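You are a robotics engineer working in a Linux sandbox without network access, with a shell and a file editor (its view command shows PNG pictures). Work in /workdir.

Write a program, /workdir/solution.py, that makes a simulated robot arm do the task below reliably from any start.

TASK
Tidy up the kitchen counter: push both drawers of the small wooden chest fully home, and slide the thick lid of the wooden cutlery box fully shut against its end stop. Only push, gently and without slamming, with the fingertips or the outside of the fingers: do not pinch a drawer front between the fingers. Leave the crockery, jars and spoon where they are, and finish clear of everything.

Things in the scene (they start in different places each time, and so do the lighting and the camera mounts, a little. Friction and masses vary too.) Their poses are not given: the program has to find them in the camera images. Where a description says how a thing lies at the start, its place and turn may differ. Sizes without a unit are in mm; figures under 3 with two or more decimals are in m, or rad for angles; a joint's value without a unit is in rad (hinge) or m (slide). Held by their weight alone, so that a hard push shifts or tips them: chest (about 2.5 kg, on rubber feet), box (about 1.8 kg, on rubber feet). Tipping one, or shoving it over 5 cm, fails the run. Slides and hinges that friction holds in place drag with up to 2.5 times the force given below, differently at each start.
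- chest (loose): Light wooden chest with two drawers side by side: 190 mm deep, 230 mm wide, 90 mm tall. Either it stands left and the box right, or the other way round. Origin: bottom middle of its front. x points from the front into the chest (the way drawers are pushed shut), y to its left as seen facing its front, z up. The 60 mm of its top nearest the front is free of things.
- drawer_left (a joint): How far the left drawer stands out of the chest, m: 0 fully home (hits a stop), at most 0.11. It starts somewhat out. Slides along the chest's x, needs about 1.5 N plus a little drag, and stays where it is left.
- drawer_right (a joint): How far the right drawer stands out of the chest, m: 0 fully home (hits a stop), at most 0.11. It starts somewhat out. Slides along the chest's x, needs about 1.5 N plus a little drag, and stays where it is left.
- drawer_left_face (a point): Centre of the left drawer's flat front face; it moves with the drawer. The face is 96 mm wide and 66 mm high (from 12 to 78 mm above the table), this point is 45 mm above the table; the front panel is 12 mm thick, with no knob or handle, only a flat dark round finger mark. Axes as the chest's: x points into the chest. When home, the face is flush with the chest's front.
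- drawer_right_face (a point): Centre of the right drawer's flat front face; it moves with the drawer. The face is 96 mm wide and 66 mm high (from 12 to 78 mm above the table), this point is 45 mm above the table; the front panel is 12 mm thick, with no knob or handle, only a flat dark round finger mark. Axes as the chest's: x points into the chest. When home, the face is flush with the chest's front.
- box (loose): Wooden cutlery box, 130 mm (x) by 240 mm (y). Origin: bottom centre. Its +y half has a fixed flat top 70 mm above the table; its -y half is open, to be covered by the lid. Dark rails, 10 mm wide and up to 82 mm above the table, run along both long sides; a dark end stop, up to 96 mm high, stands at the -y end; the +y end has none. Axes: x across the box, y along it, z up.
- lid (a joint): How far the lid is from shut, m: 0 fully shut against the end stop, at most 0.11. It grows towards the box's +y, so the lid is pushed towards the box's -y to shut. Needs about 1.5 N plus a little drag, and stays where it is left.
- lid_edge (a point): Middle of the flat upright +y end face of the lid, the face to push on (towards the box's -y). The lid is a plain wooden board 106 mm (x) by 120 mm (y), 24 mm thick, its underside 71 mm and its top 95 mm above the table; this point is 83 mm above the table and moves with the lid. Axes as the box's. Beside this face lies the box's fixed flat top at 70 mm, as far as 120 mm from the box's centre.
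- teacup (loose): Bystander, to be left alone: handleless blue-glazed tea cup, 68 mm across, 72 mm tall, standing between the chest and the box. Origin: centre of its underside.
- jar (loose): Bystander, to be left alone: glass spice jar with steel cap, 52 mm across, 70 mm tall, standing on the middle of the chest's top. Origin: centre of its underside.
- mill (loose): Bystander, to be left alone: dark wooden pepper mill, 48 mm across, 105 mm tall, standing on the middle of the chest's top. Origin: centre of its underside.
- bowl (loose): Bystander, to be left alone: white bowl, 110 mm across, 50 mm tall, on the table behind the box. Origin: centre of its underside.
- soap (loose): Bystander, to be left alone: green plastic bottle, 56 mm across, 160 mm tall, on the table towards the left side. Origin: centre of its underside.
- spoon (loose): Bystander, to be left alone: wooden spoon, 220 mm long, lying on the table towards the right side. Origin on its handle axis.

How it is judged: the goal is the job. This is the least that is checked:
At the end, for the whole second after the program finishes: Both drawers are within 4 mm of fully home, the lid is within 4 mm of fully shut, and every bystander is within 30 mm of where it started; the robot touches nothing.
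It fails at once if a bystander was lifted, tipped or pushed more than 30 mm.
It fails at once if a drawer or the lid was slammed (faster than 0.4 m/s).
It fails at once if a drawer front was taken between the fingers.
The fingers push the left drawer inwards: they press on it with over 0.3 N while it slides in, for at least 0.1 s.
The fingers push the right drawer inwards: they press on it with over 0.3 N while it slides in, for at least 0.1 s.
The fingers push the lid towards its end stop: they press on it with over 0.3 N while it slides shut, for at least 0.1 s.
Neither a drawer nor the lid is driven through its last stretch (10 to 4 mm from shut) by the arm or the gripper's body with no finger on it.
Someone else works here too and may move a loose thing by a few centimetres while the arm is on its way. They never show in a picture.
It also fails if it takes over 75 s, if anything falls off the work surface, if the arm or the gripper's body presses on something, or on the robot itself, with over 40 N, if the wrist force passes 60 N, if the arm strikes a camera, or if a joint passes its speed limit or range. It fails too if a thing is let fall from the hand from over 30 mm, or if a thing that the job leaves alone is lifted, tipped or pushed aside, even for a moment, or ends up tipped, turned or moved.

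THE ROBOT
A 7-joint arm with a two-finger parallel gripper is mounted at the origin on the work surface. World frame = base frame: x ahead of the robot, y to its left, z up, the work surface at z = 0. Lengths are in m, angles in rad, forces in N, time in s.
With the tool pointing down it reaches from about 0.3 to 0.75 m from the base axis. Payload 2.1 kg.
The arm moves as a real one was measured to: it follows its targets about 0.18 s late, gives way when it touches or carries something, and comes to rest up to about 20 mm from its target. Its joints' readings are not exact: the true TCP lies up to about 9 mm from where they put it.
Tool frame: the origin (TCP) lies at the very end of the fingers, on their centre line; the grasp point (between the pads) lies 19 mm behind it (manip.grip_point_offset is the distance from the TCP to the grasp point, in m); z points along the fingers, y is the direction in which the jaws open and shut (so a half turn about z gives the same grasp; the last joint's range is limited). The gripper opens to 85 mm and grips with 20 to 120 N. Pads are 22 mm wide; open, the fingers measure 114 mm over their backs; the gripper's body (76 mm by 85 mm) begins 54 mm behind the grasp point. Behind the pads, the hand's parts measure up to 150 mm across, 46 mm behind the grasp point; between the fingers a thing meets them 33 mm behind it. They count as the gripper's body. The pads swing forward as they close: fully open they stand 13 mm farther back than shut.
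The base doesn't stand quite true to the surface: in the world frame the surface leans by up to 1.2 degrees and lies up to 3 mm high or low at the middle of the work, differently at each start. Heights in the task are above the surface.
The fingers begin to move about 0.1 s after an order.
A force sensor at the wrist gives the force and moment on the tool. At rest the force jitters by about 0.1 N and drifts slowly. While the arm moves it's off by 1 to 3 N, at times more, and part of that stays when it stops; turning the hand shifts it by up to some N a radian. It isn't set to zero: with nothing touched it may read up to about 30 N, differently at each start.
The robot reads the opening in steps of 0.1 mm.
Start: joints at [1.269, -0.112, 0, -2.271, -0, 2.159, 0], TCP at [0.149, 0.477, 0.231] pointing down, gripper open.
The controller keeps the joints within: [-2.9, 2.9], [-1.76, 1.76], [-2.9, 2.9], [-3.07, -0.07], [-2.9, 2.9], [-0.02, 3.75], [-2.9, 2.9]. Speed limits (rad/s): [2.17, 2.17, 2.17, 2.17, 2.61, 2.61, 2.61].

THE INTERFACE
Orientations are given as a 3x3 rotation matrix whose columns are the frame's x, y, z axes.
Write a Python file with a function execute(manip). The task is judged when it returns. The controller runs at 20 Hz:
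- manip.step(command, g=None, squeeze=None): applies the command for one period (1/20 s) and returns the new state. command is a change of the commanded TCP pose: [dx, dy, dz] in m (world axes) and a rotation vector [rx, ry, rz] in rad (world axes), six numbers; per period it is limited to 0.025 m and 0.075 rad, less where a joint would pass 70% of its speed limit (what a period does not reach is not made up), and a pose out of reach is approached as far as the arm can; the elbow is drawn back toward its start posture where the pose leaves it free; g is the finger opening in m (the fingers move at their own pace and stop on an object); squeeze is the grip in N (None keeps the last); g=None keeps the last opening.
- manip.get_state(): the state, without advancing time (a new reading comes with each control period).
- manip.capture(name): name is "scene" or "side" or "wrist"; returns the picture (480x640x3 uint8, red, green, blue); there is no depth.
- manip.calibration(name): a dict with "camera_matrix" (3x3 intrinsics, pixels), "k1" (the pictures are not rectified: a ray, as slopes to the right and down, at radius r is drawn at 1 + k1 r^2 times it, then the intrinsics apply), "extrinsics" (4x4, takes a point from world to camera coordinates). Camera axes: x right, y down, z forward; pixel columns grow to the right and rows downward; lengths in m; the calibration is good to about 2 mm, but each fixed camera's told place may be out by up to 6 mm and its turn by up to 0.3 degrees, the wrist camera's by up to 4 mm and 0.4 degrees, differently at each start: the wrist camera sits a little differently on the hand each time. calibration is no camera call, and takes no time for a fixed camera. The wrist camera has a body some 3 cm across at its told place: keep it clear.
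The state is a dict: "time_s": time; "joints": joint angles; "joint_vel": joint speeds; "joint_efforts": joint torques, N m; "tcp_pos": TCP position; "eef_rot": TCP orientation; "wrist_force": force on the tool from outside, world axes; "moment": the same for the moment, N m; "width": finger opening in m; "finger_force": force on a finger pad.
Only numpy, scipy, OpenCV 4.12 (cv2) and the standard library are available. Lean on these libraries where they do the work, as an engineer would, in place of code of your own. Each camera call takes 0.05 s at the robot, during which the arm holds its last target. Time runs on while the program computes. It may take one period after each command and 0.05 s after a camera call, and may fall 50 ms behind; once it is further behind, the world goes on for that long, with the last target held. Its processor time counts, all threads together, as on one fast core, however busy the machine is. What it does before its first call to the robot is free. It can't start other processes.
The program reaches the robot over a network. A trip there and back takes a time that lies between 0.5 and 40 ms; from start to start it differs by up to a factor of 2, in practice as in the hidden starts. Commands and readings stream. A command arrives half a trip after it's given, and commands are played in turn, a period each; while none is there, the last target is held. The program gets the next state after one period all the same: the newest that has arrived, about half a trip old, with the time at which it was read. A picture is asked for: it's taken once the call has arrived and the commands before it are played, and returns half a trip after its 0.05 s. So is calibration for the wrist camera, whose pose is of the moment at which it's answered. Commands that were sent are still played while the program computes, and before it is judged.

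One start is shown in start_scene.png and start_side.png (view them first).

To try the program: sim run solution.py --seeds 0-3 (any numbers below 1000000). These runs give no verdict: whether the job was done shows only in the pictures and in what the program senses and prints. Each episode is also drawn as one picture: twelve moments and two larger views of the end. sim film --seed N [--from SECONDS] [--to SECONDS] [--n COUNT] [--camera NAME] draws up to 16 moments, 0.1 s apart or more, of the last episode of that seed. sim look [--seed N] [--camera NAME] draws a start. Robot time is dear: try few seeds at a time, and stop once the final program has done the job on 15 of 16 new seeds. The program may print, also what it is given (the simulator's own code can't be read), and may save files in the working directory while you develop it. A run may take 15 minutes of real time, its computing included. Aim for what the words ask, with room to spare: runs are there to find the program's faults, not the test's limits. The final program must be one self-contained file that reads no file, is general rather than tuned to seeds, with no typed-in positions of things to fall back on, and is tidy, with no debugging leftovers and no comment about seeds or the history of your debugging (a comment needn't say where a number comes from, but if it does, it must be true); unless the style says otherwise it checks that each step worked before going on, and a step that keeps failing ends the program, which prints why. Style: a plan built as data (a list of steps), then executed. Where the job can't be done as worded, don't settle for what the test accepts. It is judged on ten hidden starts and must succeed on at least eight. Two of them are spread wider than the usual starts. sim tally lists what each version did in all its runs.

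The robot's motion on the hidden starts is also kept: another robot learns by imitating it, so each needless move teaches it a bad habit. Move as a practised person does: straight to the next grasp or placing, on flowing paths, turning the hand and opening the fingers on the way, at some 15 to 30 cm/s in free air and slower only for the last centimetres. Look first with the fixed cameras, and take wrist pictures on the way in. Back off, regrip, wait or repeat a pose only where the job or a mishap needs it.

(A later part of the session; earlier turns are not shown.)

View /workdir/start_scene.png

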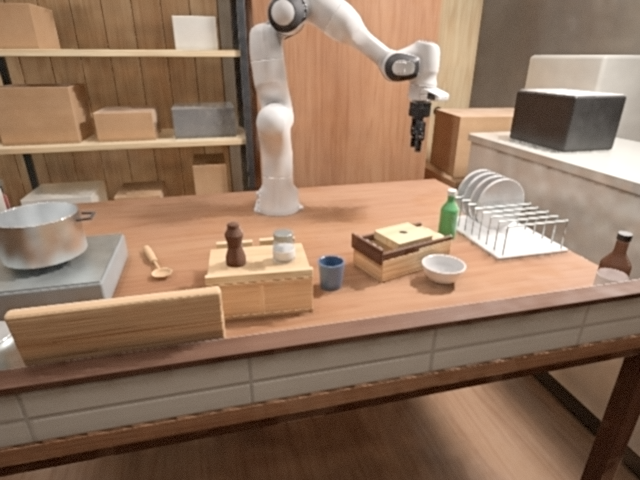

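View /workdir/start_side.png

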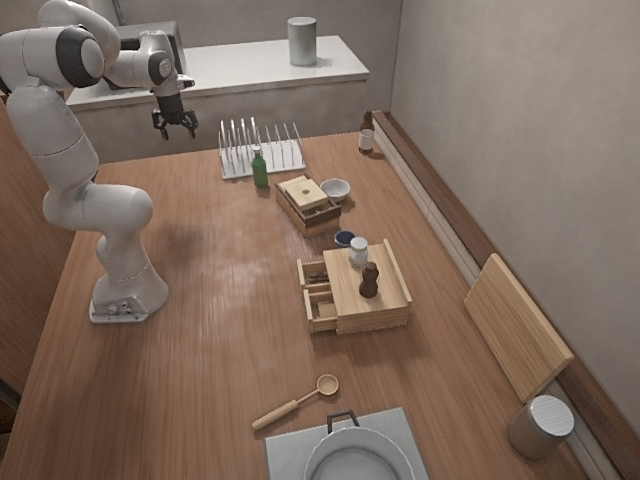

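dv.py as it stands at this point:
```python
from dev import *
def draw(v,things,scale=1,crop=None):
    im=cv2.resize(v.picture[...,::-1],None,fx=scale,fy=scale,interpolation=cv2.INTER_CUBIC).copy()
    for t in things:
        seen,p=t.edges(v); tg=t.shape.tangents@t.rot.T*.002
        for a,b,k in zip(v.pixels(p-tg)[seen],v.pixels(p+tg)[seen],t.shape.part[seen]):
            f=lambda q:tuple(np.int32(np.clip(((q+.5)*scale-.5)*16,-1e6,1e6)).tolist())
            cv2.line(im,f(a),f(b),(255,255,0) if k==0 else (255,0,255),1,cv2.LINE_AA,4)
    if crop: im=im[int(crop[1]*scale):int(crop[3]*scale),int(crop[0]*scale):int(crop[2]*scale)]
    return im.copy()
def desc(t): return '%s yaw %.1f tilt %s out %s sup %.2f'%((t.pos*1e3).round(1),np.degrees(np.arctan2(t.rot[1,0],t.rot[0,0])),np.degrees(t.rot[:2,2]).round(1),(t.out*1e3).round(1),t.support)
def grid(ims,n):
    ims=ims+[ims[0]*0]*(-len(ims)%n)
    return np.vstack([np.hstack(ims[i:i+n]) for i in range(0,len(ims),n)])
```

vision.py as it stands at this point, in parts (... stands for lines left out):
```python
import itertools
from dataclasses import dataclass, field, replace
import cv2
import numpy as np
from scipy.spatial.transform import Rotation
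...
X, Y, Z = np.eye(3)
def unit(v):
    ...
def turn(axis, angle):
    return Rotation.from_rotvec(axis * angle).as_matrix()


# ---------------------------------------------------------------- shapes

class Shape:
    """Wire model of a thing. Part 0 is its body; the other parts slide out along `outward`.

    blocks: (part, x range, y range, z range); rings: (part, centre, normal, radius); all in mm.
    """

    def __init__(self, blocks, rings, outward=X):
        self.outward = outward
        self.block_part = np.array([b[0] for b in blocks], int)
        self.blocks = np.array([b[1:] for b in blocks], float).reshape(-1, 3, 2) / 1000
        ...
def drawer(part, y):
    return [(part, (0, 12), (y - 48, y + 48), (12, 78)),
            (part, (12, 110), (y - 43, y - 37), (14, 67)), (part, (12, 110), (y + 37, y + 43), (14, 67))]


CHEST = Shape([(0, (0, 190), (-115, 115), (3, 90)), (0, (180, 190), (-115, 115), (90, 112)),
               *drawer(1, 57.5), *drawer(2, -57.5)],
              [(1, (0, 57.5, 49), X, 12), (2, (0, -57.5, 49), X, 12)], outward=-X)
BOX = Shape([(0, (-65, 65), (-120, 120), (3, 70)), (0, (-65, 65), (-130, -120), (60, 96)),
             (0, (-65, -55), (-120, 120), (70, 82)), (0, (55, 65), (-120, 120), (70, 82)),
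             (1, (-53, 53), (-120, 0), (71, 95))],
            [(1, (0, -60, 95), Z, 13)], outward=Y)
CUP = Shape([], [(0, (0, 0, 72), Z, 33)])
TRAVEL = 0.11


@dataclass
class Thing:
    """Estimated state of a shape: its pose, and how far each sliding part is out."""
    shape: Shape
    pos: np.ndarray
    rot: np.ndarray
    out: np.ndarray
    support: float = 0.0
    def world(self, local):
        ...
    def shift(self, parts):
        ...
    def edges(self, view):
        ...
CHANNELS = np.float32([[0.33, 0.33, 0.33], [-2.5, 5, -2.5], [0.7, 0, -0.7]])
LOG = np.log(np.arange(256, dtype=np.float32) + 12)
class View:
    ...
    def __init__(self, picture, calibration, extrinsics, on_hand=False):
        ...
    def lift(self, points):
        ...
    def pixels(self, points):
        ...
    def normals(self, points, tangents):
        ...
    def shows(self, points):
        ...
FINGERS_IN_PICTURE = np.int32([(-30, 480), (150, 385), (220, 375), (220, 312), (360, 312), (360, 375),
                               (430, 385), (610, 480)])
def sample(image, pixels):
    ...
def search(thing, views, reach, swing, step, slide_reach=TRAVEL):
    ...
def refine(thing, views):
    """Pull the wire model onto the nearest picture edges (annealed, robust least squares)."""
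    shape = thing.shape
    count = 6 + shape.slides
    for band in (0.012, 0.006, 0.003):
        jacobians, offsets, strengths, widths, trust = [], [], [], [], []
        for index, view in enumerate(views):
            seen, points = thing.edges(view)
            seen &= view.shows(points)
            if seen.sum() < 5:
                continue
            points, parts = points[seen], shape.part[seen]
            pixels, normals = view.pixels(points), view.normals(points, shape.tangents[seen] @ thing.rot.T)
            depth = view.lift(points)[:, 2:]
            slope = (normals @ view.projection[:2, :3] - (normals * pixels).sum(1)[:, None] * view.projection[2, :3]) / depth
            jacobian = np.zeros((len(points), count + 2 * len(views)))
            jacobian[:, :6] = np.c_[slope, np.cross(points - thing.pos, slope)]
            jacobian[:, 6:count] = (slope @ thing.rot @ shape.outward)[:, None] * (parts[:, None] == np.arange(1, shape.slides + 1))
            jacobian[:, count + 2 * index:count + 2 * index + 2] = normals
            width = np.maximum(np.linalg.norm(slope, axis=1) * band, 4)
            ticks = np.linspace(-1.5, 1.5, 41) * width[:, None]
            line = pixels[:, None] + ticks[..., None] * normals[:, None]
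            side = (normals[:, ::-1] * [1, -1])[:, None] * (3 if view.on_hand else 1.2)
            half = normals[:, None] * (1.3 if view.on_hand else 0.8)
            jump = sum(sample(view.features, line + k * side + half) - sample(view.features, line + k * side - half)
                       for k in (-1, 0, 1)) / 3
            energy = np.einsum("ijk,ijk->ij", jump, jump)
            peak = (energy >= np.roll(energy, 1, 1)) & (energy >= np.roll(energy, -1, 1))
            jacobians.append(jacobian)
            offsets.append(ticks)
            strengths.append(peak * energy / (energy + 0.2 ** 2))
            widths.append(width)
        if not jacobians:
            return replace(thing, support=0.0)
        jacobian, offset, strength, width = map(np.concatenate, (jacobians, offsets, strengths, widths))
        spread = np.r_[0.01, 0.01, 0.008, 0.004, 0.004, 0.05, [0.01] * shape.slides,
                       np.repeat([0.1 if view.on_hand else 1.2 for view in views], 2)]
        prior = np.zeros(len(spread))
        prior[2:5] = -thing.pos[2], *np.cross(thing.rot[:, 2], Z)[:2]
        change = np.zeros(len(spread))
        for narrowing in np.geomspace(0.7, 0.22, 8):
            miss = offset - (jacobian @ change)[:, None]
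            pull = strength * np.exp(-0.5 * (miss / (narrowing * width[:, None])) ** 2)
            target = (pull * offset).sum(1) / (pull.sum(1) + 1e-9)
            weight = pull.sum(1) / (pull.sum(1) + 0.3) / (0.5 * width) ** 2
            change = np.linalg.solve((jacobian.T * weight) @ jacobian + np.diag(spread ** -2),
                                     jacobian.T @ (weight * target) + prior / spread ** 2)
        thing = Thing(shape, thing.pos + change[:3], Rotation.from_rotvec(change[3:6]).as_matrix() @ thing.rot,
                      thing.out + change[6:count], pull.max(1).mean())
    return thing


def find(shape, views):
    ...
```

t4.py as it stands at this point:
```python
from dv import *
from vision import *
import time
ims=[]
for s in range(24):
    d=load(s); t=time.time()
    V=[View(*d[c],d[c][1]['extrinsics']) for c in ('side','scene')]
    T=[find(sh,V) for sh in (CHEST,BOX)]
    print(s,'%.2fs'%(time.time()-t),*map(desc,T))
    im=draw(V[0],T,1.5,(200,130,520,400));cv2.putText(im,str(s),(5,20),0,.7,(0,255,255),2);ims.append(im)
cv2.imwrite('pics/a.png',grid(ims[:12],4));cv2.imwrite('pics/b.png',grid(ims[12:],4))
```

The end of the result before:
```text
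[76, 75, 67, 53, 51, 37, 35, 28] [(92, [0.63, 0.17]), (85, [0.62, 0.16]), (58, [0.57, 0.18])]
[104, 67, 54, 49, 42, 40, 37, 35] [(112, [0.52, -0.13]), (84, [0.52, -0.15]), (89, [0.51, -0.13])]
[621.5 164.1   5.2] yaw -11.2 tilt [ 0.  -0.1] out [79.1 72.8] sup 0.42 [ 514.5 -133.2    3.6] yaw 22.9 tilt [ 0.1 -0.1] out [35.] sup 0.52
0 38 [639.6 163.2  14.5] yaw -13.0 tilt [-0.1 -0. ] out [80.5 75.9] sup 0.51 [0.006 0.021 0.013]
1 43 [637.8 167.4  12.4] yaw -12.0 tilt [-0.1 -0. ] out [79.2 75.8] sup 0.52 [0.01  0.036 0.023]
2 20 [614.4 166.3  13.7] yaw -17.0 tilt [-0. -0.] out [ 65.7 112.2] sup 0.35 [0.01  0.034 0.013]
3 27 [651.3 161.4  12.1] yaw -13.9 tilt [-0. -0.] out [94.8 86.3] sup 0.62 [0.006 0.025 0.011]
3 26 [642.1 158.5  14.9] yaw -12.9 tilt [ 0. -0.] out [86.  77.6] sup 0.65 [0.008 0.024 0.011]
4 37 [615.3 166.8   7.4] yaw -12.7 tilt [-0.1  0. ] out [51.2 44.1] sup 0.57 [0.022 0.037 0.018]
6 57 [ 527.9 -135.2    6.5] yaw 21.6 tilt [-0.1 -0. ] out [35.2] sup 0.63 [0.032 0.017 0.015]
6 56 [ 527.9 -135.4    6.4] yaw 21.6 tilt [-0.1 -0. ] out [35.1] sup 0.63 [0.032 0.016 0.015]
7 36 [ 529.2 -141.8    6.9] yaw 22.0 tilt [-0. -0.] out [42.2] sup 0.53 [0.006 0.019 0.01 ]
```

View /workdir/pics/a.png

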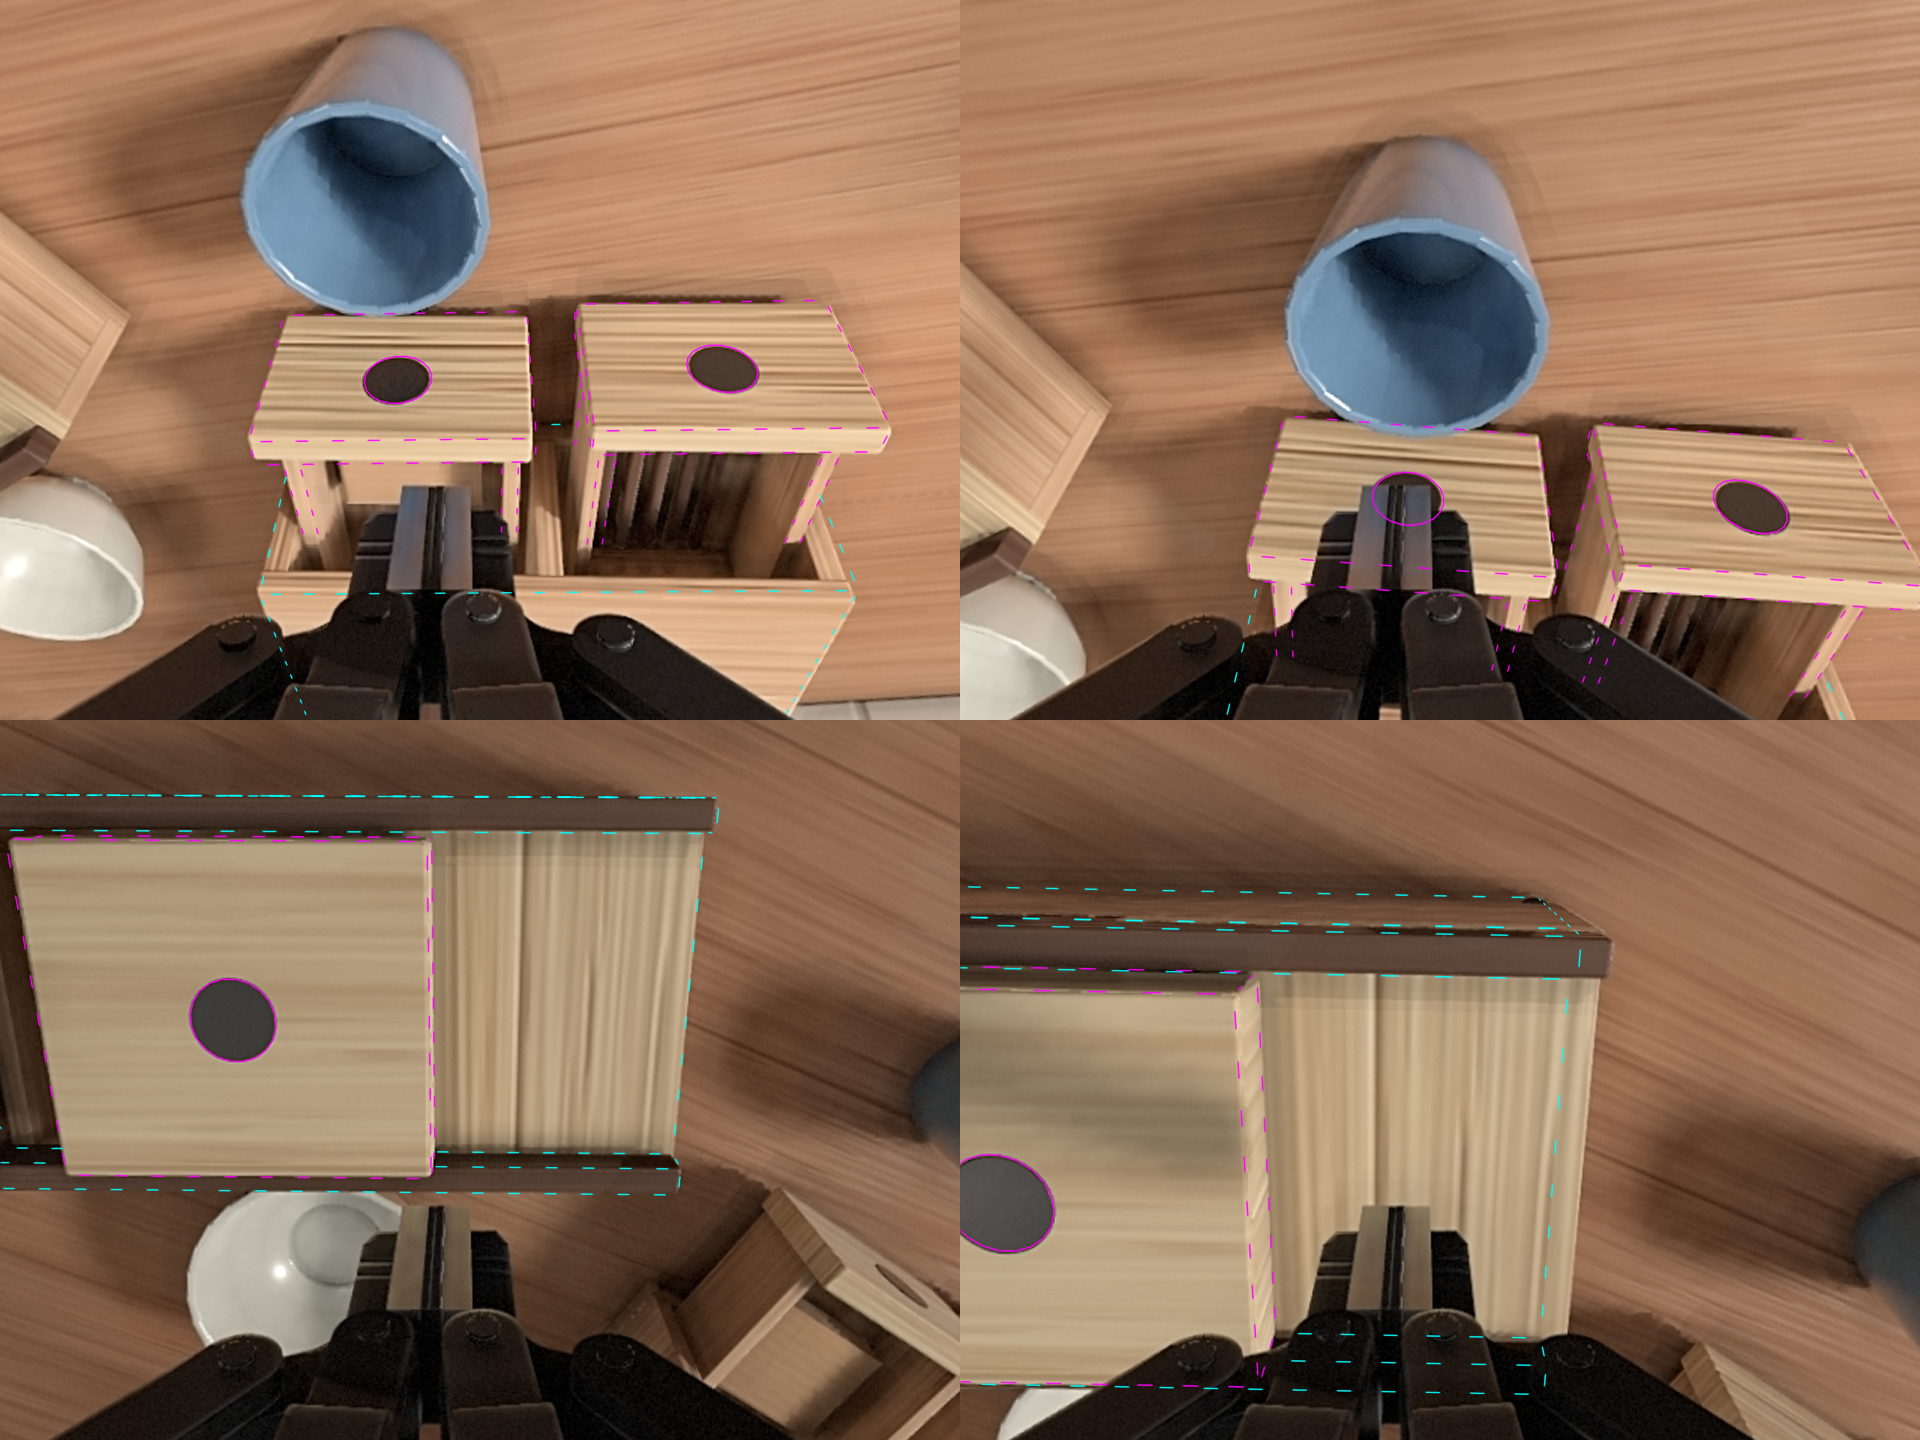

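```bash
cd /workdir; cat > solution.py <<'E'
"""Push both drawers of the chest home and slide the lid of the cutlery box shut.

Wire models of the chest and the box are fitted to the fixed cameras' pictures, and again to wrist
pictures on the way in. The shut fingers then push each part until the wrist feels its stop.
"""
import itertools
from dataclasses import dataclass, replace

import cv2
import numpy as np
from scipy.interpolate import BPoly, make_interp_spline
from scipy.spatial.transform import Rotation, Slerp

cv2.setNumThreads(1)
X, Y, Z = np.eye(3)

PERIOD = 0.05
CRUISE_SPEED, ARRIVAL_SPEED, ACCELERATION = 0.28, 0.04, 0.5
TOUCH_SPEED, SLIDE_SPEED, CREEP_SPEED = 0.04, 0.08, 0.018
TURN_RATE = 1.0
BUMP_FORCE = 7.0           # unexpected contact on the way in
STOP_FORCE = 4.5           # rise over the sliding force that means the part is at its stop
MAX_PUSH_FORCE = 11.0
HOME_TOLERANCE = 0.010     # how far from where it was seen the stop may be felt
OPEN_TOLERANCE = 0.007     # a part that looks farther out than this is pushed again
TRAVEL = 0.11              # of the drawers and the lid
LOOK_DISTANCES = (0.15, 0.065)
ATTEMPTS = 3


class StepFailed(Exception):
    pass


def unit(v):
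    return v / (np.linalg.norm(v, axis=-1, keepdims=True) + 1e-12)


def turn(axis, angle):
    return Rotation.from_rotvec(axis * angle).as_matrix()


# ---------------------------------------------------------------- models

class Shape:
    """Wire model of a thing. Part 0 is its body; the other parts slide out along `outward`.

    blocks: (part, x range, y range, z range); rings: (part, centre, normal, radius); all in mm.
    """

    def __init__(self, blocks, rings, outward=X):
        self.outward = outward
        self.block_part = np.array([b[0] for b in blocks], int)
        self.blocks = np.array([b[1:] for b in blocks], float).reshape(-1, 3, 2) / 1000
        samples = []
        for part, ranges in zip(self.block_part, self.blocks):
            for a, b in itertools.combinations(np.array(list(itertools.product(*ranges))), 2):
                if np.count_nonzero(b - a) == 1:
                    count = round(np.linalg.norm(b - a) / 0.013)
                    samples += [(part, a + (b - a) * (i + 0.5) / count, unit(b - a)) for i in range(count)]
        for part, centre, normal, radius in rings:
            for angle in np.linspace(0, 2 * np.pi, 20, endpoint=False):
                spoke = turn(normal, angle) @ Y
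                samples.append((part, (centre + radius * spoke) / 1000, np.cross(normal, spoke)))
        self.part, self.points, self.tangents = (np.array(column) for column in zip(*samples))
        self.slides = self.part.max()


def drawer_blocks(part, y):
    return [(part, (0, 12), (y - 48, y + 48), (12, 78)),
            (part, (12, 110), (y - 43, y - 37), (14, 67)), (part, (12, 110), (y + 37, y + 43), (14, 67))]


CHEST = Shape([(0, (0, 190), (-115, 115), (3, 90)), (0, (180, 190), (-115, 115), (90, 112)),
               *drawer_blocks(1, 57.5), *drawer_blocks(2, -57.5)],
              [(1, (0, 57.5, 49), X, 12), (2, (0, -57.5, 49), X, 12)], outward=-X)
BOX = Shape([(0, (-65, 65), (-120, 120), (3, 70)), (0, (-65, 65), (-130, -120), (60, 96)),
             (0, (-65, -55), (-120, 120), (70, 82)), (0, (55, 65), (-120, 120), (70, 82)),
             (1, (-53, 53), (-120, 0), (71, 95))],
            [(1, (0, -60, 95), Z, 13)], outward=Y)
CUP = Shape([], [(0, (0, 0, 72), Z, 33)])
CUP_SIZE, SOAP_SIZE = (0.034, 0.072), (0.028, 0.16)                 # radius, height
JAR_AND_MILL = np.array([(0.06, 0.15), (-0.1, 0.1), (0.09, 0.195)])  # their room on the chest's top

# Outline of the shut hand in the tool frame, from (distance behind the tip, half x, half y) in mm,
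# and the underside of the wrist camera.
HAND = np.array([(i * x, j * y, -back)
                 for back, x, y in [(0, 11, 7), (20, 11, 16), (42, 14, 18), (58, 20, 42), (73, 38, 55), (95, 38, 70)]
                 for i in (-1, 0, 1) for j in (-1, 0, 1)] + [(-95, 0, -125), (-70, 0, -125)]) / 1000
FINGERTIP = HAND[:9]
FINGERS_IN_PICTURE = np.int32([(-30, 480), (150, 385), (220, 375), (220, 312), (360, 312), (360, 375),
                               (430, 385), (610, 480)])


@dataclass
class Thing:
    """Estimated state of a shape: its pose, and how far each sliding part is out."""
    shape: Shape
    pos: np.ndarray
    rot: np.ndarray
    out: np.ndarray
    support: float = 0.0     # how well the pictures bear it out, 0 to 1

    def world(self, local):
        return self.pos + local @ self.rot.T

    def shift(self, parts):
        return np.r_[0, self.out][parts, None] * self.shape.outward

    def blocks(self):
        return self.shape.blocks + self.shift(self.shape.block_part)[..., None]

    def edges(self, view):
        """Which edge samples the thing does not hide from the view, and all samples' world points."""
        local = self.shape.points + self.shift(self.shape.part)
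        ray = (view.eye - self.pos) @ self.rot - local
        blocks = self.blocks() + [4e-4, -4e-4]
        low, high = ((blocks[..., i].T[:, :, None] - local.T[:, None]) / (ray.T[:, None] + 1e-12) for i in (0, 1))
        enter, leave = np.minimum(low, high).max(0), np.maximum(low, high).min(0)
        return ~(leave > np.maximum(enter, 0)).any(0), self.world(local)


# ---------------------------------------------------------------- vision

LOG = np.log(np.arange(256, dtype=np.float32) + 12)
# From log colour to brightness, yellowness and redness, scaled to similar contrast on wood.
CHANNELS = np.float32([[0.33, 0.33, 0.33], [-2.5, 5, -2.5], [0.7, 0, -0.7]])
BLUE, GREEN = (-1, 0, 1), (-1, 1, 0)


def sample(image, pixels):
    return cv2.remap(image, pixels.astype(np.float32), None, cv2.INTER_LINEAR)


class View:
    """An undistorted picture with its projection and a coarse map of its edges' directions."""

    def __init__(self, picture, calibration, extrinsics, on_hand=False):
        matrix = np.array(calibration["camera_matrix"])
        self.picture = cv2.undistort(picture, matrix, np.array([calibration["k1"], 0, 0, 0]))
        self.projection = matrix @ extrinsics[:3]
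        self.eye = np.linalg.inv(extrinsics)[:3, 3]
        self.on_hand = on_hand
        self.valid = np.zeros(picture.shape[:2], np.uint8)
        self.valid[6:-6, 6:-6] = 1
        if on_hand:
            cv2.fillPoly(self.valid, [FINGERS_IN_PICTURE], 0)
        self.features = cv2.transform(cv2.LUT(self.picture, LOG), CHANNELS)
        self.shrink = (8 if self.eye[2] < 0.3 else 5) if on_hand else 1
        small = cv2.resize(self.features, None, fx=1 / self.shrink, fy=1 / self.shrink, interpolation=cv2.INTER_AREA)
        dx, dy = cv2.Sobel(small, -1, 1, 0, scale=1 / 8), cv2.Sobel(small, -1, 0, 1, scale=1 / 8)
        xx, yy, xy = (cv2.transform(a, np.ones((1, 3))) for a in (dx * dx, dy * dy, dx * dy))
        gain = self.valid[::self.shrink, ::self.shrink] / (xx + yy + (0.12 if on_hand else 0.08) ** 2)
        self.directions = cv2.GaussianBlur(cv2.merge([(xx - yy) * gain, 2 * xy * gain]), (0, 0), 1.1)

    def lift(self, points):
        return points @ self.projection[:, :3].T + self.projection[:, 3]

    def pixels(self, points):
        h = self.lift(points)
        return h[..., :2] / np.maximum(h[..., 2:], 0.02)

    def normals(self, points, tangents):
        return unit(self.pixels(points + 1e-3 * tangents) - self.pixels(points))[:, ::-1] * [1, -1]

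    def shows(self, points):
        return sample(self.valid, self.pixels(points)[None])[0] > 0

    def edge_match(self, points, tangents, offsets):
        """For each offset of the edge samples, how many of them fall on a picture edge of their direction."""
        nx, ny = np.float32(self.normals(points, tangents).T)
        scale = [1 / self.shrink, 1 / self.shrink, 1]
        a, b = np.float32(self.lift(points) * scale), np.float32(offsets @ self.projection[:, :3].T * scale)
        u, v, w = (np.add.outer(a[:, i], np.ascontiguousarray(b[:, i])) for i in range(3))
        along, diagonal = cv2.split(cv2.remap(self.directions, u / w, v / w, cv2.INTER_NEAREST))
        return (nx * nx - ny * ny) @ along + (2 * nx * ny) @ diagonal

    def edge_profiles(self, pixels, normals, ticks):
        """Strength (0 to 1) of the picture edges met at `ticks` pixels along each normal."""
        line = pixels[:, None] + ticks[..., None] * normals[:, None]
        side = (normals[:, ::-1] * [1, -1])[:, None] * (3 if self.on_hand else 1.2)
        half = normals[:, None] * np.maximum(0.8, 0.6 * (ticks[:, 1] - ticks[:, 0]))[:, None, None]
        jump = sum(sample(self.features, line + k * side + half) - sample(self.features, line + k * side - half)
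                   for k in (-1, 0, 1)) / 3
        energy = np.einsum("ijk,ijk->ij", jump, jump)
        peak = (energy >= np.roll(energy, 1, 1)) & (energy >= np.roll(energy, -1, 1))
        return peak * energy / (energy + 0.25 ** 2)


def search(thing, views, reach, swing, step, slide_reach=TRAVEL, slide_cost=0.0, thinning=1):
    """Score and state of the best match on a grid of places, turns and slide positions around `thing`."""
    shape = thing.shape
    along, across = shape.outward, np.cross(Z, shape.outward)
    n, extra, turns = round(reach / step), round(slide_reach / step), round(swing / step / 8)
    sights = [thing.edges(view)[0] for view in views]
    best = (-np.inf, thing)
    for angle in step * 8 * np.arange(-turns, turns + 1):
        turned = replace(thing, rot=turn(Z, angle) @ thing.rot)
        points, tangents = turned.world(shape.points + thing.shift(shape.part)), shape.tangents @ turned.rot.T
        total, slid = 0, []
        for part in range(shape.slides + 1):
            moves = np.zeros(1, int)
            if part:
                moves = np.arange(-extra, extra + 1)
                moves = moves[abs(thing.out[part - 1] + moves * step - TRAVEL / 2) <= TRAVEL / 2 + step]
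            rows, columns = np.arange(moves[0] - n, moves[-1] + n + 1), np.arange(-n, n + 1)
            grid = step * (rows[:, None, None] * along + columns[:, None] * across).reshape(-1, 3) @ turned.rot.T
            score = np.zeros(len(grid))
            for view, seen in zip(views, sights):
                use = np.flatnonzero(seen & (shape.part == part))[::thinning]
                if len(use):
                    score += view.edge_match(points[use], tangents[use], grid)
            windows = np.lib.stride_tricks.sliding_window_view(score.reshape(len(rows), -1), len(moves), axis=0)
            windows = windows - slide_cost * np.minimum(abs(moves), 2) / 2
            total = total + windows.max(-1)
            slid.append(moves[windows.argmax(-1)] * step)
        i, j = np.unravel_index(total.argmax(), total.shape)
        if total[i, j] > best[0]:
            best = (total[i, j], replace(turned, pos=turned.world(step * ((i - n) * along + (j - n) * across)),
                                         out=thing.out + [s[i, j] for s in slid[1:]]))
    return best


def refine(thing, views, bands=(0.011, 0.005, 0.003), slide_spread=0.004):
    """Pull the wire model onto the nearest picture edges by annealed, robust least squares.

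    The unknowns are a shift, a turn, the slides, and for each view a shift of its picture.
    """
    shape, first = thing.shape, thing
    count = 6 + shape.slides
    spread = np.r_[0.01, 0.01, 0.006, 0.004, 0.004, 0.05, [slide_spread] * shape.slides,
                   np.repeat([0.1 if view.on_hand else 1.2 for view in views], 2)]
    for band in bands:
        rows = []
        for index, view in enumerate(views):
            seen, points = thing.edges(view)
            seen &= view.shows(points)
            if seen.sum() < 12:
                continue
            points, parts = points[seen], shape.part[seen]
            pixels, normals = view.pixels(points), view.normals(points, shape.tangents[seen] @ thing.rot.T)
            slope = normals @ view.projection[:2, :3] - (normals * pixels).sum(1)[:, None] * view.projection[2, :3]
            slope /= view.lift(points)[:, 2:]
            jacobian = np.zeros((len(points), len(spread)))
            jacobian[:, :6] = np.c_[slope, np.cross(points - thing.pos, slope)]
            on_slide = parts[:, None] == np.arange(1, shape.slides + 1)
            jacobian[:, 6:count] = (slope @ thing.rot @ shape.outward)[:, None] * on_slide
            jacobian[:, count + 2 * index:count + 2 * index + 2] = normals
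            width = np.maximum(np.linalg.norm(slope, axis=1) * band, 4)
            ticks = np.linspace(-1.5, 1.5, 41) * width[:, None]
            rows.append((jacobian, ticks, view.edge_profiles(pixels, normals, ticks), width))
        if not rows:
            return replace(thing, support=0.0)
        jacobian, ticks, strength, width = map(np.concatenate, zip(*rows))
        prior, change = np.zeros((2, len(spread)))
        prior[2:5] = first.pos[2] - thing.pos[2], *np.cross(thing.rot[:, 2], Z)[:2]
        prior[6:count] = first.out - thing.out
        for narrowing in np.geomspace(0.7, 0.22, 8):
            miss = ticks - (jacobian @ change)[:, None]
            pull = strength * np.exp(-0.5 * (miss / (narrowing * width[:, None])) ** 2)
            target = (pull * ticks).sum(1) / (pull.sum(1) + 1e-9)
            weight = pull.sum(1) / (pull.sum(1) + 0.3) / (0.5 * width) ** 2
            change = np.linalg.solve((jacobian.T * weight) @ jacobian + np.diag(spread ** -2),
                                     jacobian.T @ (weight * target) + prior / spread ** 2)
        thing = Thing(shape, thing.pos + change[:3], Rotation.from_rotvec(change[3:6]).as_matrix() @ thing.rot,
                      np.clip(thing.out + change[6:count], -0.003, TRAVEL), pull.max(1).mean())
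    return thing


def find(shape, views, sides):
    """Search the reachable counter, on the given sides (1 left, -1 right), for the shape."""
    tiles = [Thing(shape, np.array([x, side * 0.22, 0.0]), np.eye(3), np.full(shape.slides, TRAVEL / 2))
             for x in (0.5, 0.66) for side in sides]
    rough = [search(tile, views, 0.19, 0.7, 0.011, thinning=3) for tile in tiles]
    rough.sort(key=lambda hit: -hit[0])
    fine = [search(thing, views, 0.03, 0.1, 0.004) for _, thing in rough[:2]]
    return refine(max(fine, key=lambda hit: hit[0])[1], views, bands=(0.006, 0.003), slide_spread=0.01)


def find_coloured(views, colour, size):
    """Foot of the upright cylinder within reach that the colour fills best, and how well it does."""
    radius, height = size
    places = np.mgrid[0.3:0.8:0.006, -0.3:0.6:0.006, 0:1].reshape(3, -1).T
    probes = np.array([turn(Z, angle) @ X * radius * scale + Z * height * level
                       for level, scale in ((0.15, 0.5), (0.55, 0.7), (0.9, 0.6)) for angle in range(6)])
    score = 0
    for view in views:
        tint = cv2.transform(cv2.LUT(view.picture, LOG), np.float32([colour]))
        score = score + sample(np.clip(tint / 0.15, 0, 1), view.pixels(probes[:, None] + places)).mean(0)
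    return places[score >= 0.97 * score.max()].mean(0), score.max()


class Counter:
    """What is known about the things on the counter."""

    def __init__(self, arm):
        self.arm = arm
        self.things, self.soap = {}, None

    def survey(self):
        """Find everything in the fixed cameras' pictures."""
        views = self.arm.fixed_views()
        box = find(BOX, views, (1, -1))
        chest = find(CHEST, views, (-np.sign(box.pos[1]),))
        (cup, cup_support), (soap, soap_support) = (find_coloured(views, *sought)
                                                    for sought in ((BLUE, CUP_SIZE), (GREEN, SOAP_SIZE)))
        supports = {"box": box.support, "chest": chest.support, "teacup": cup_support, "soap": soap_support}
        for name, support in supports.items():
            if support < 0.2:
                raise StepFailed(f"cannot find the {name}")
        self.things = {"box": box, "chest": chest, "teacup": Thing(CUP, cup, np.eye(3), np.zeros(0))}
        self.soap = soap

    def track(self, name):
        """Correct a thing, and the teacup if it is in sight, from a wrist picture. True if the thing was seen."""
        view = self.arm.wrist_view()
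        cup = self.things["teacup"]
        if view.shows(cup.edges(view)[1]).mean() > 0.6:
            cup = refine(search(cup, [view], 0.04, 0, 0.004)[1], [view], bands=(0.006,))
            if cup.support > 0.55:
                self.things["teacup"] = cup
        thing = search(self.things[name], [view], 0.06, 0.2, 0.006, slide_reach=0.03, slide_cost=5, thinning=1)[1]
        thing = refine(thing, [view], slide_spread=0.002)
        if thing.support > 0.3:
            self.things[name] = thing
        return thing.support > 0.3

    def bystander_clearance(self, points):
        """Distance of each point from the teacup and the soap."""
        gaps = []
        for foot, (radius, height) in ((self.things["teacup"].pos, CUP_SIZE), (self.soap, SOAP_SIZE)):
            local = points - foot
            gaps.append(outside(np.stack([np.hypot(local[..., 0], local[..., 1]) - radius, local[..., 2] - height], -1)))
        return np.minimum(*gaps)

    def clearance(self, points):
        """Distance of each point from the nearest thing."""
        gap = self.bystander_clearance(points)
        for name, extra in (("chest", [JAR_AND_MILL]), ("box", [])):
            thing = self.things[name]
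            local = (points - thing.pos) @ thing.rot
            for block in [*thing.blocks(), *extra]:
                gap = np.minimum(gap, outside(np.maximum(block[:, 0] - local, local - block[:, 1])))
        return gap


def outside(excess):
    """Signed distance from a solid, given how far a point lies beyond each of its bounds."""
    beyond = np.maximum(excess, 0)
    return np.sqrt(np.einsum("...i,...i", beyond, beyond)) + np.minimum(excess.max(-1), 0)


# ---------------------------------------------------------------- arm

def tool_pose(state):
    pose = np.eye(4)
    pose[:3, :3], pose[:3, 3] = state["eef_rot"], state["tcp_pos"]
    return pose


class Arm:
    """Makes the measured tool pose follow a reference, by trimming what is commanded."""
    LAGS = np.array([0.1, 0.18, 0.26])

    def __init__(self, manip):
        self.manip = manip
        self.state = manip.get_state()
        self.cameras = {name: manip.calibration(name) for name in ("side", "scene", "wrist")}
        self.wrist_mount = np.array(self.cameras["wrist"]["extrinsics"]) @ tool_pose(self.state)
        self.pos, self.rot = self.tcp, Rotation.from_matrix(self.state["eef_rot"])
        self.sent = (self.pos, self.rot)
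        self.trim = np.zeros(6)
        self.history = [(self.state["time_s"], self.pos, self.rot)] * 8
        self.forces = [np.array(self.state["wrist_force"])]

    @property
    def tcp(self):
        return np.array(self.state["tcp_pos"])

    def force(self, periods=1):
        return np.mean(self.forces[-periods:], axis=0)

    def follow(self, pos, rot, yielding=np.zeros(3)):
        """Move the reference for one period. Errors along the unit vector `yielding` are left alone."""
        times, places, turns = zip(*self.history)
        due = [np.interp(self.state["time_s"] - self.LAGS, times, column).mean() for column in np.transpose(places)]
        error = due - self.tcp
        error -= yielding * (yielding @ error)
        twist = (turns[-4] * Rotation.from_matrix(self.state["eef_rot"]).inv()).as_rotvec()
        self.trim += PERIOD * np.r_[2.5 * error, twist]
        self.trim[:3] = np.clip(self.trim[:3], -0.04, 0.04)
        shift = pos + self.trim[:3] + 0.3 * error - self.sent[0]
        spin = (Rotation.from_rotvec(self.trim[3:]) * rot * self.sent[1].inv()).as_rotvec()
        shift *= 0.024 / max(np.linalg.norm(shift), 0.024)
        spin *= 0.074 / max(np.linalg.norm(spin), 0.074)
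        self.state = self.manip.step(np.r_[shift, spin], g=0.0)
        self.sent = (self.sent[0] + shift, Rotation.from_rotvec(spin) * self.sent[1])
        self.pos, self.rot = pos, rot
        self.history = self.history[1:] + [(self.state["time_s"], pos, rot)]
        self.forces.append(np.array(self.state["wrist_force"]))

    def fixed_views(self):
        return [View(self.manip.capture(name), self.cameras[name], np.array(self.cameras[name]["extrinsics"]))
                for name in ("side", "scene")]

    def wrist_view(self):
        pose = tool_pose(self.manip.get_state())
        picture = self.manip.capture("wrist")
        self.state = self.manip.get_state()
        return View(picture, self.cameras["wrist"], self.wrist_mount @ np.linalg.inv(pose), on_hand=True)


class Route:
    """A Bezier curve run through by length, with the hand turning along its first three quarters."""

    def __init__(self, controls, start_rot, end_rot):
        self.points = BPoly(np.array(controls)[:, None], [0, 1])(np.linspace(0, 1, 30))
        self.lengths = np.r_[0, np.cumsum(np.linalg.norm(np.diff(self.points, axis=0), axis=1) + 1e-9)]
        self.length = self.lengths[-1]
        self.place = make_interp_spline(self.lengths, self.points, k=1)
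        self.slerp = Slerp([0, 1], Rotation.concatenate([start_rot, end_rot]))
        self.top_speed = min(CRUISE_SPEED, TURN_RATE * 0.75 * self.length / ((end_rot * start_rot.inv()).magnitude() + 1e-3))

    def orientation(self, done):
        return self.slerp(np.clip(done / (0.75 * self.length), 0, 1))

    def hand_points(self):
        return self.points[:, None] + HAND @ self.orientation(self.lengths).as_matrix().transpose(0, 2, 1)

    def next_speed(self, speed, done, end_speed):
        braking = np.sqrt(end_speed ** 2 + 1.2 * ACCELERATION * (self.length - done))
        return min(speed + ACCELERATION * PERIOD, max(self.top_speed, speed - ACCELERATION * PERIOD), braking)


def clear_route(counter, arm, lead, goal, rot, lowest, rising):
    """The lowest arc that sets off along `lead`, comes down on the goal and keeps clear of everything."""
    best = (-np.inf, None)
    for height in lowest + np.array([0, 0.02, 0.045, 0.08, 0.13]):
        handle = arm.pos + lead
        over_start = [np.r_[handle[:2], height]] if rising else []
        route = Route([arm.pos, handle, *over_start, np.r_[goal[:2], height], goal], arm.rot, rot)
        gap = counter.clearance(route.hand_points()).min(1)
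        wanted = np.minimum(gap[0] + 0.15 * route.lengths, gap[-1] + 0.15 * (route.length - route.lengths))
        slack = (gap - np.minimum(wanted, 0.03)).min() + 0.004
        if slack > best[0] + 0.002:
            best = (slack, route)
        if slack > 0:
            break
    return best[1]


# ---------------------------------------------------------------- steps

@dataclass(frozen=True)
class Push:
    """A step of the plan: push one sliding part to its stop."""
    label: str
    thing: str
    part: int
    spot: tuple      # where the fingertips press when the part is home, in the thing's frame
    lean: float      # of the fingers towards the thing's x, so that the hand stays behind them
    turns: tuple     # of the hand from the thing's x, to choose from


@dataclass
class Stroke:
    """Where the tool starts and ends a push, and how it is held."""
    start: np.ndarray
    home: np.ndarray
    direction: np.ndarray
    rot: Rotation
    out: float
    choice: tuple


PUSH_LEFT_DRAWER = Push("left drawer", "chest", 1, (0, 0.0575, 0.054), 0.22, (0,))
PUSH_RIGHT_DRAWER = Push("right drawer", "chest", 2, (0, -0.0575, 0.054), 0.22, (0,))
PUSH_LID = Push("lid", "box", 1, (0, 0, 0.080), 0.0, (0, 0.6, -0.6, 1.2))


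def plan_stroke(counter, push, earlier=None):
    """The plainest stroke that leaves room to the teacup and the soap; an earlier choice is preferred."""
    thing = counter.things[push.thing]
    direction = -thing.rot @ thing.shape.outward
    out = thing.out[push.part - 1]
    strokes = []
    for yaw in push.turns:
        rot = thing.rot @ turn(Z, yaw) @ turn(Y, -push.lean) @ turn(X, np.pi)
        centred = thing.world(np.array(push.spot)) - direction * (FINGERTIP @ rot.T @ direction).max()
        for aside, run_up in itertools.product((0, 0.014, -0.014, 0.027, -0.027), (0.024, 0.014)):
            home = centred + aside * np.cross(Z, direction)
            start = home - direction * (out + run_up)
            places = np.array([start + 0.06 * Z, start + 0.03 * Z, start, (start + home) / 2, home])
            room = counter.bystander_clearance(places[:, None] + HAND @ rot.T).min()
            cost = max(0.025 - room, 0) + 0.008 * abs(yaw) + 0.15 * abs(aside) - 0.5 * run_up
            cost -= 0.004 * (earlier is not None and earlier.choice == (yaw, aside, run_up))
            strokes.append((cost, room, Stroke(start, home, direction, Rotation.from_matrix(rot), out, (yaw, aside, run_up))))
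    _, room, stroke = min(strokes, key=lambda entry: entry[0])
    if room < 0:
        raise StepFailed("a bystander leaves no room for the hand")
    return stroke


class Job:
    """Carries out the steps of the plan."""

    def __init__(self, manip):
        self.arm = Arm(manip)
        self.counter = Counter(self.arm)
        self.touching = None     # (thing's name, direction of the push) while the fingers are at a part

    def approach(self, push):
        """Fly to the start of the stroke, correcting it from wrist pictures on the way in."""
        arm, counter = self.arm, self.counter
        stroke = plan_stroke(counter, push)
        if self.touching:
            same = self.touching[0] == push.thing
            route = clear_route(counter, arm, -0.045 * self.touching[1], stroke.start, stroke.rot,
                                0.14 if same else 0.25, rising=True)
        else:
            same = False
            route = clear_route(counter, arm, (stroke.start - arm.pos) * [0.4, 0.4, 0], stroke.start, stroke.rot,
                                max(arm.pos[2], 0.24), rising=False)
        speed = ARRIVAL_SPEED if self.touching else 0.0
        self.touching = None
        looks, seen = list(LOOK_DISTANCES[same:]), False
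        done, periods, resting = 0.0, 1, None
        while done < route.length:
            speed = route.next_speed(speed, done, ARRIVAL_SPEED)
            looking = bool(looks) and route.length - done < looks[0]
            # A picture holds the arm for over a period; longer steps on either side of it keep the pace.
            done = min(done + speed * PERIOD * (1.6 if looking else periods), route.length)
            periods = 1.6 if looking else 1
            arm.follow(route.place(done), route.orientation(done))
            if resting is not None and np.linalg.norm(arm.force() - resting) > BUMP_FORCE:
                raise StepFailed("the hand touched something on the way in")
            if looking:
                looks.pop(0)
                resting = arm.force(3)
                seen |= counter.track(push.thing)
                stroke = plan_stroke(counter, push, stroke)
                lead = unit(route.place(done, 1)) * np.linalg.norm(stroke.start - arm.pos) / 3
                lowest = stroke.start[2] + 0.45 * (arm.pos[2] - stroke.start[2])
                route, done = clear_route(counter, arm, lead, stroke.start, stroke.rot, lowest, rising=False), 0.0
        if not (seen or same):
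            raise StepFailed(f"the wrist camera did not find the {push.thing}")
        return stroke

    def press(self, push, stroke):
        """Push along the stroke until the force rises at the stop, and check that the stop is where it should be."""
        arm, direction = self.arm, stroke.direction
        self.touching = (push.thing, direction)
        resting = arm.force(4)
        pos, speed, sliding = stroke.start, 0.0, []
        for _ in range(round(10 / PERIOD)):
            left = (stroke.home - arm.tcp) @ direction
            force = arm.force() - resting
            load = force @ direction
            limit = min(np.median(sliding) + STOP_FORCE, MAX_PUSH_FORCE) if len(sliding) > 3 else MAX_PUSH_FORCE
            if load > (limit if left < 2 * HOME_TOLERANCE else MAX_PUSH_FORCE):
                break
            if left < -2 * HOME_TOLERANCE:
                raise StepFailed("the fingers met no stop")
            if np.linalg.norm(force - load * direction) > MAX_PUSH_FORCE:
                raise StepFailed("the fingers caught on something")
            if force[2] > 4:
                pos = pos + 0.001 * Z
            if left > stroke.out - 0.004:
                too_high = arm.tcp[2] - pos[2]
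                wanted = TOUCH_SPEED * np.interp(too_high, (0.004, 0.012), (1, 0.3))
            else:
                wanted = np.clip(2.2 * (left - 0.008), CREEP_SPEED, SLIDE_SPEED)
                if left > HOME_TOLERANCE:
                    sliding.append(load)
            speed = min(wanted, speed + 0.3 * PERIOD)
            pos = pos + direction * speed * PERIOD
            arm.follow(pos, stroke.rot, yielding=direction)
        else:
            raise StepFailed("the push took too long")
        if abs(left) > HOME_TOLERANCE:
            raise StepFailed(f"it stopped {1000 * left:.0f} mm before where its stop was seen")
        self.counter.things[push.thing].out[push.part - 1] = 0.0
        print(f"{push.label}: pushed {1000 * stroke.out:.0f} mm, stop felt with {load:.1f} N "
              f"at {-1000 * left:+.0f} mm from where it was seen")

    def withdraw(self, height):
        """Back off from the part and rise clear of everything."""
        arm = self.arm
        back = arm.pos - (0.035 * self.touching[1] if self.touching else 0)
        route = Route([arm.pos, back, np.r_[back[:2], max(height, arm.pos[2] + 0.01)]], arm.rot, arm.rot)
        self.touching = None
        done, speed = 0.0, ARRIVAL_SPEED
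        while done < route.length:
            speed = route.next_speed(speed, done, 0.02)
            done = min(done + speed * PERIOD, route.length)
            arm.follow(route.place(done), arm.rot)

    def close(self, push):
        """Carry out one push; after a mishap, rise, look again and retry."""
        for attempt in range(1, ATTEMPTS + 1):
            try:
                return self.press(push, self.approach(push))
            except StepFailed as failure:
                print(f"{push.label}, attempt {attempt}: {failure}")
                self.withdraw(0.22)
                self.counter.survey()
        raise StepFailed(f"could not shut the {push.label}")

    def still_open(self, plan):
        """The steps whose part does not look shut to the fixed cameras."""
        views = self.arm.fixed_views()
        for name in {push.thing for push in plan}:
            thing = search(self.counter.things[name], views, 0.032, 0.04, 0.004, slide_cost=6)[1]
            self.counter.things[name] = refine(thing, views, bands=(0.004,))
        outs = [self.counter.things[push.thing].out[push.part - 1] for push in plan]
        print("seen at the end:", ", ".join(f"{push.label} {1000 * out:.1f} mm" for push, out in zip(plan, outs)))
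        return [push for push, out in zip(plan, outs) if out > OPEN_TOLERANCE]


def make_plan(counter, start):
    """The pushes in the order in which the hand, coming from `start`, meets them."""
    distance = {name: np.linalg.norm(counter.things[name].pos - start) for name in ("box", "chest")}
    drawers = [PUSH_LEFT_DRAWER, PUSH_RIGHT_DRAWER]
    return [PUSH_LID, *drawers] if distance["box"] < distance["chest"] else [*drawers, PUSH_LID]


def execute(manip):
    job = Job(manip)
    try:
        job.counter.survey()
        plan = make_plan(job.counter, job.arm.tcp)
        remaining = plan
        for _ in range(2):
            for push in remaining:
                job.close(push)
            job.withdraw(0.18)
            remaining = job.still_open(plan)
            if not remaining:
                print("done: both drawers and the lid are shut")
                return
        raise StepFailed("still open: " + ", ".join(push.label for push in remaining))
    except StepFailed as failure:
        print("giving up:", failure)
E
sed -i 's/^from vision import/from solution import/' t*.py
cat > t4.py <<'E'
from dv import *
from solution import *
import time,sys
class A: pass
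ims=[]
seeds=range(int(sys.argv[1]),int(sys.argv[2]))
for s in seeds:
    d=load(s); t=time.time()
    a=A();a.fixed_views=lambda:[View(*d[c],d[c][1]['extrinsics']) for c in ('side','scene')]
    c=Counter(a);c.survey();dt=time.time()-t
    T=list(c.things.values());V=a.fixed_views()
    st=[plan_stroke(c,p) for p in (PUSH_LEFT_DRAWER,PUSH_RIGHT_DRAWER,PUSH_LID)]
    print(s,'%.2fs'%dt,*map(desc,T[:2]),T[2].pos[:2].round(3),c.soap[:2].round(3),[(k.choice,round(c.bystander_clearance(k.start+HAND@k.rot.as_matrix().T).min()*1e3)) for k in st])
    T.append(Thing(CUP,c.soap,np.eye(3),np.zeros(0)))
    im=draw(V[0],T,2,(230,140,490,390));cv2.putText(im,str(s),(5,20),0,.7,(0,255,255),2);ims.append(im)
for i in range(0,len(ims),12): cv2.imwrite('pics/g%d.png'%(i//12),grid(ims[i:i+12],4))
E
OMP_NUM_THREADS=1 python3 t4.py 0 24
```

View /workdir/pics/g0.png

View /workdir/pics/g1.png

```text
0 1.02s [ 514.6 -133.1    3.4] yaw 22.8 tilt [ 0.1 -0.1] out [34.9] sup 0.47 [621.1 164.1   4.5] yaw -11.1 tilt [ 0. -0.] out [78.2 73.1] sup 0.35 [0.462 0.162] [0.476 0.481] [((0, 0, 0.024), 42), ((0, -0.027, 0.014), 22), ((0, 0, 0.024), 164)]
1 1.14s [602.  224.7  -4.5] yaw 9.7 tilt [ 0.1 -0.2] out [67.3] sup 0.47 [ 605.  -277.6   -4.8] yaw 9.8 tilt [0.1 0. ] out [29.3 68.4] sup 0.39 [ 0.639 -0.018] [0.464 0.464] [((0, 0, 0.024), 159), ((0, 0, 0.024), 267), ((0, 0, 0.024), 81)]
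2 0.99s [ 570.8 -184.2   -3. ] yaw -23.8 tilt [-0.1 -0.1] out [43.4] sup 0.43 [568.4 301.1   2.8] yaw -9.5 tilt [ 0.  -0.1] out [63.8 58.6] sup 0.42 [0.514 0.016] [0.456 0.453] [((0, -0.027, 0.024), 7), ((0, 0, 0.024), 92), ((0, 0, 0.024), 102)]
3 1.01s [650.3 180.5  -2.5] yaw -12.6 tilt [-0.1 -0.1] out [65.2] sup 0.43 [ 609.3 -141.6   -3. ] yaw 1.9 tilt [-0.1 -0. ] out [33.5 49.2] sup 0.36 [0.49  0.008] [0.459 0.465] [((0, 0, 0.024), 38), ((0, 0, 0.024), 127), ((0, 0, 0.024), 185)]
4 0.93s [ 526.1 -222.3    4.6] yaw -16.6 tilt [-0.  -0.1] out [63.] sup 0.44 [541.3 149.    1. ] yaw -9.6 tilt [0.1 0. ] out [58.5 78.7] sup 0.33 [ 0.618 -0.036] [0.474 0.465] [((0, 0, 0.024), 145), ((0, 0, 0.024), 184), ((0, 0, 0.024), 72)]
5 0.68s [619.2 239.5   1.8] yaw -22.3 tilt [ 0.  -0.2] out [49.] sup 0.46 [ 498.7 -265.5   -6.2] yaw -5.1 tilt [0.1 0. ] out [82.7 63.7] sup 0.37 [0.532 0.056] [0.518 0.456] [((0, 0, 0.024), 203), ((0, 0, 0.024), 298), ((0, 0, 0.024), 100)]
6 0.65s [ 526.8 -274.5    0.8] yaw 0.5 tilt [ 0.  -0.2] out [86.4] sup 0.45 [584.2  89.8  -1.6] yaw -3.0 tilt [ 0.1 -0. ] out [34.8 32. ] sup 0.34 [ 0.45  -0.054] [0.418 0.469] [((0, 0, 0.024), 123), ((0, 0, 0.024), 41), ((0, 0, 0.024), 80)]
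7 0.64s [599.5 328.6   3.5] yaw 7.8 tilt [ 0.  -0.1] out [53.3] sup 0.42 [ 5.782e+02 -1.111e+02 -3.000e-01] yaw -6.2 tilt [ 0.  -0.1] out [51.9 44.6] sup 0.36 [0.462 0.063] [0.468 0.462] [((0, 0, 0.024), 45), ((0, 0, 0.024), 132), ((0, 0, 0.024), 47)]
8 0.65s [ 610.5 -269.3   -5.9] yaw -9.8 tilt [-0.  -0.1] out [50.7] sup 0.44 [578.5 291.3  -1.8] yaw 6.4 tilt [-0.1 -0.1] out [49.7 38. ] sup 0.29 [0.51 0.  ] [0.472 0.49 ] [((0, 0, 0.024), 55), ((0, 0, 0.024), 139), ((0, 0, 0.024), 142)]
9 0.66s [538.3 258.5  -3. ] yaw 24.8 tilt [ 0.1 -0.1] out [38.9] sup 0.44 [ 627.5 -166.8   -3.6] yaw 6.1 tilt [0.1 0.1] out [50.6 52.7] sup 0.33 [0.594 0.03 ] [0.513 0.453] [((0, 0, 0.024), 88), ((0, 0, 0.024), 180), ((0, 0, 0.024), 27)]
Traceback (most recent call last):
  File "/workdir/t4.py", line 10, in <module>
    c=Counter(a);c.survey();dt=time.time()-t
                 ~~~~~~~~^^
  File "/workdir/solution.py", line 310, in survey
    raise StepFailed(f"cannot find the {name}")
solution.StepFailed: cannot find the teacup
```

```text
The path /workdir/pics/g0.png does not exist. Please provide a valid path.
```

```text
The path /workdir/pics/g1.png does not exist. Please provide a valid path.
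```

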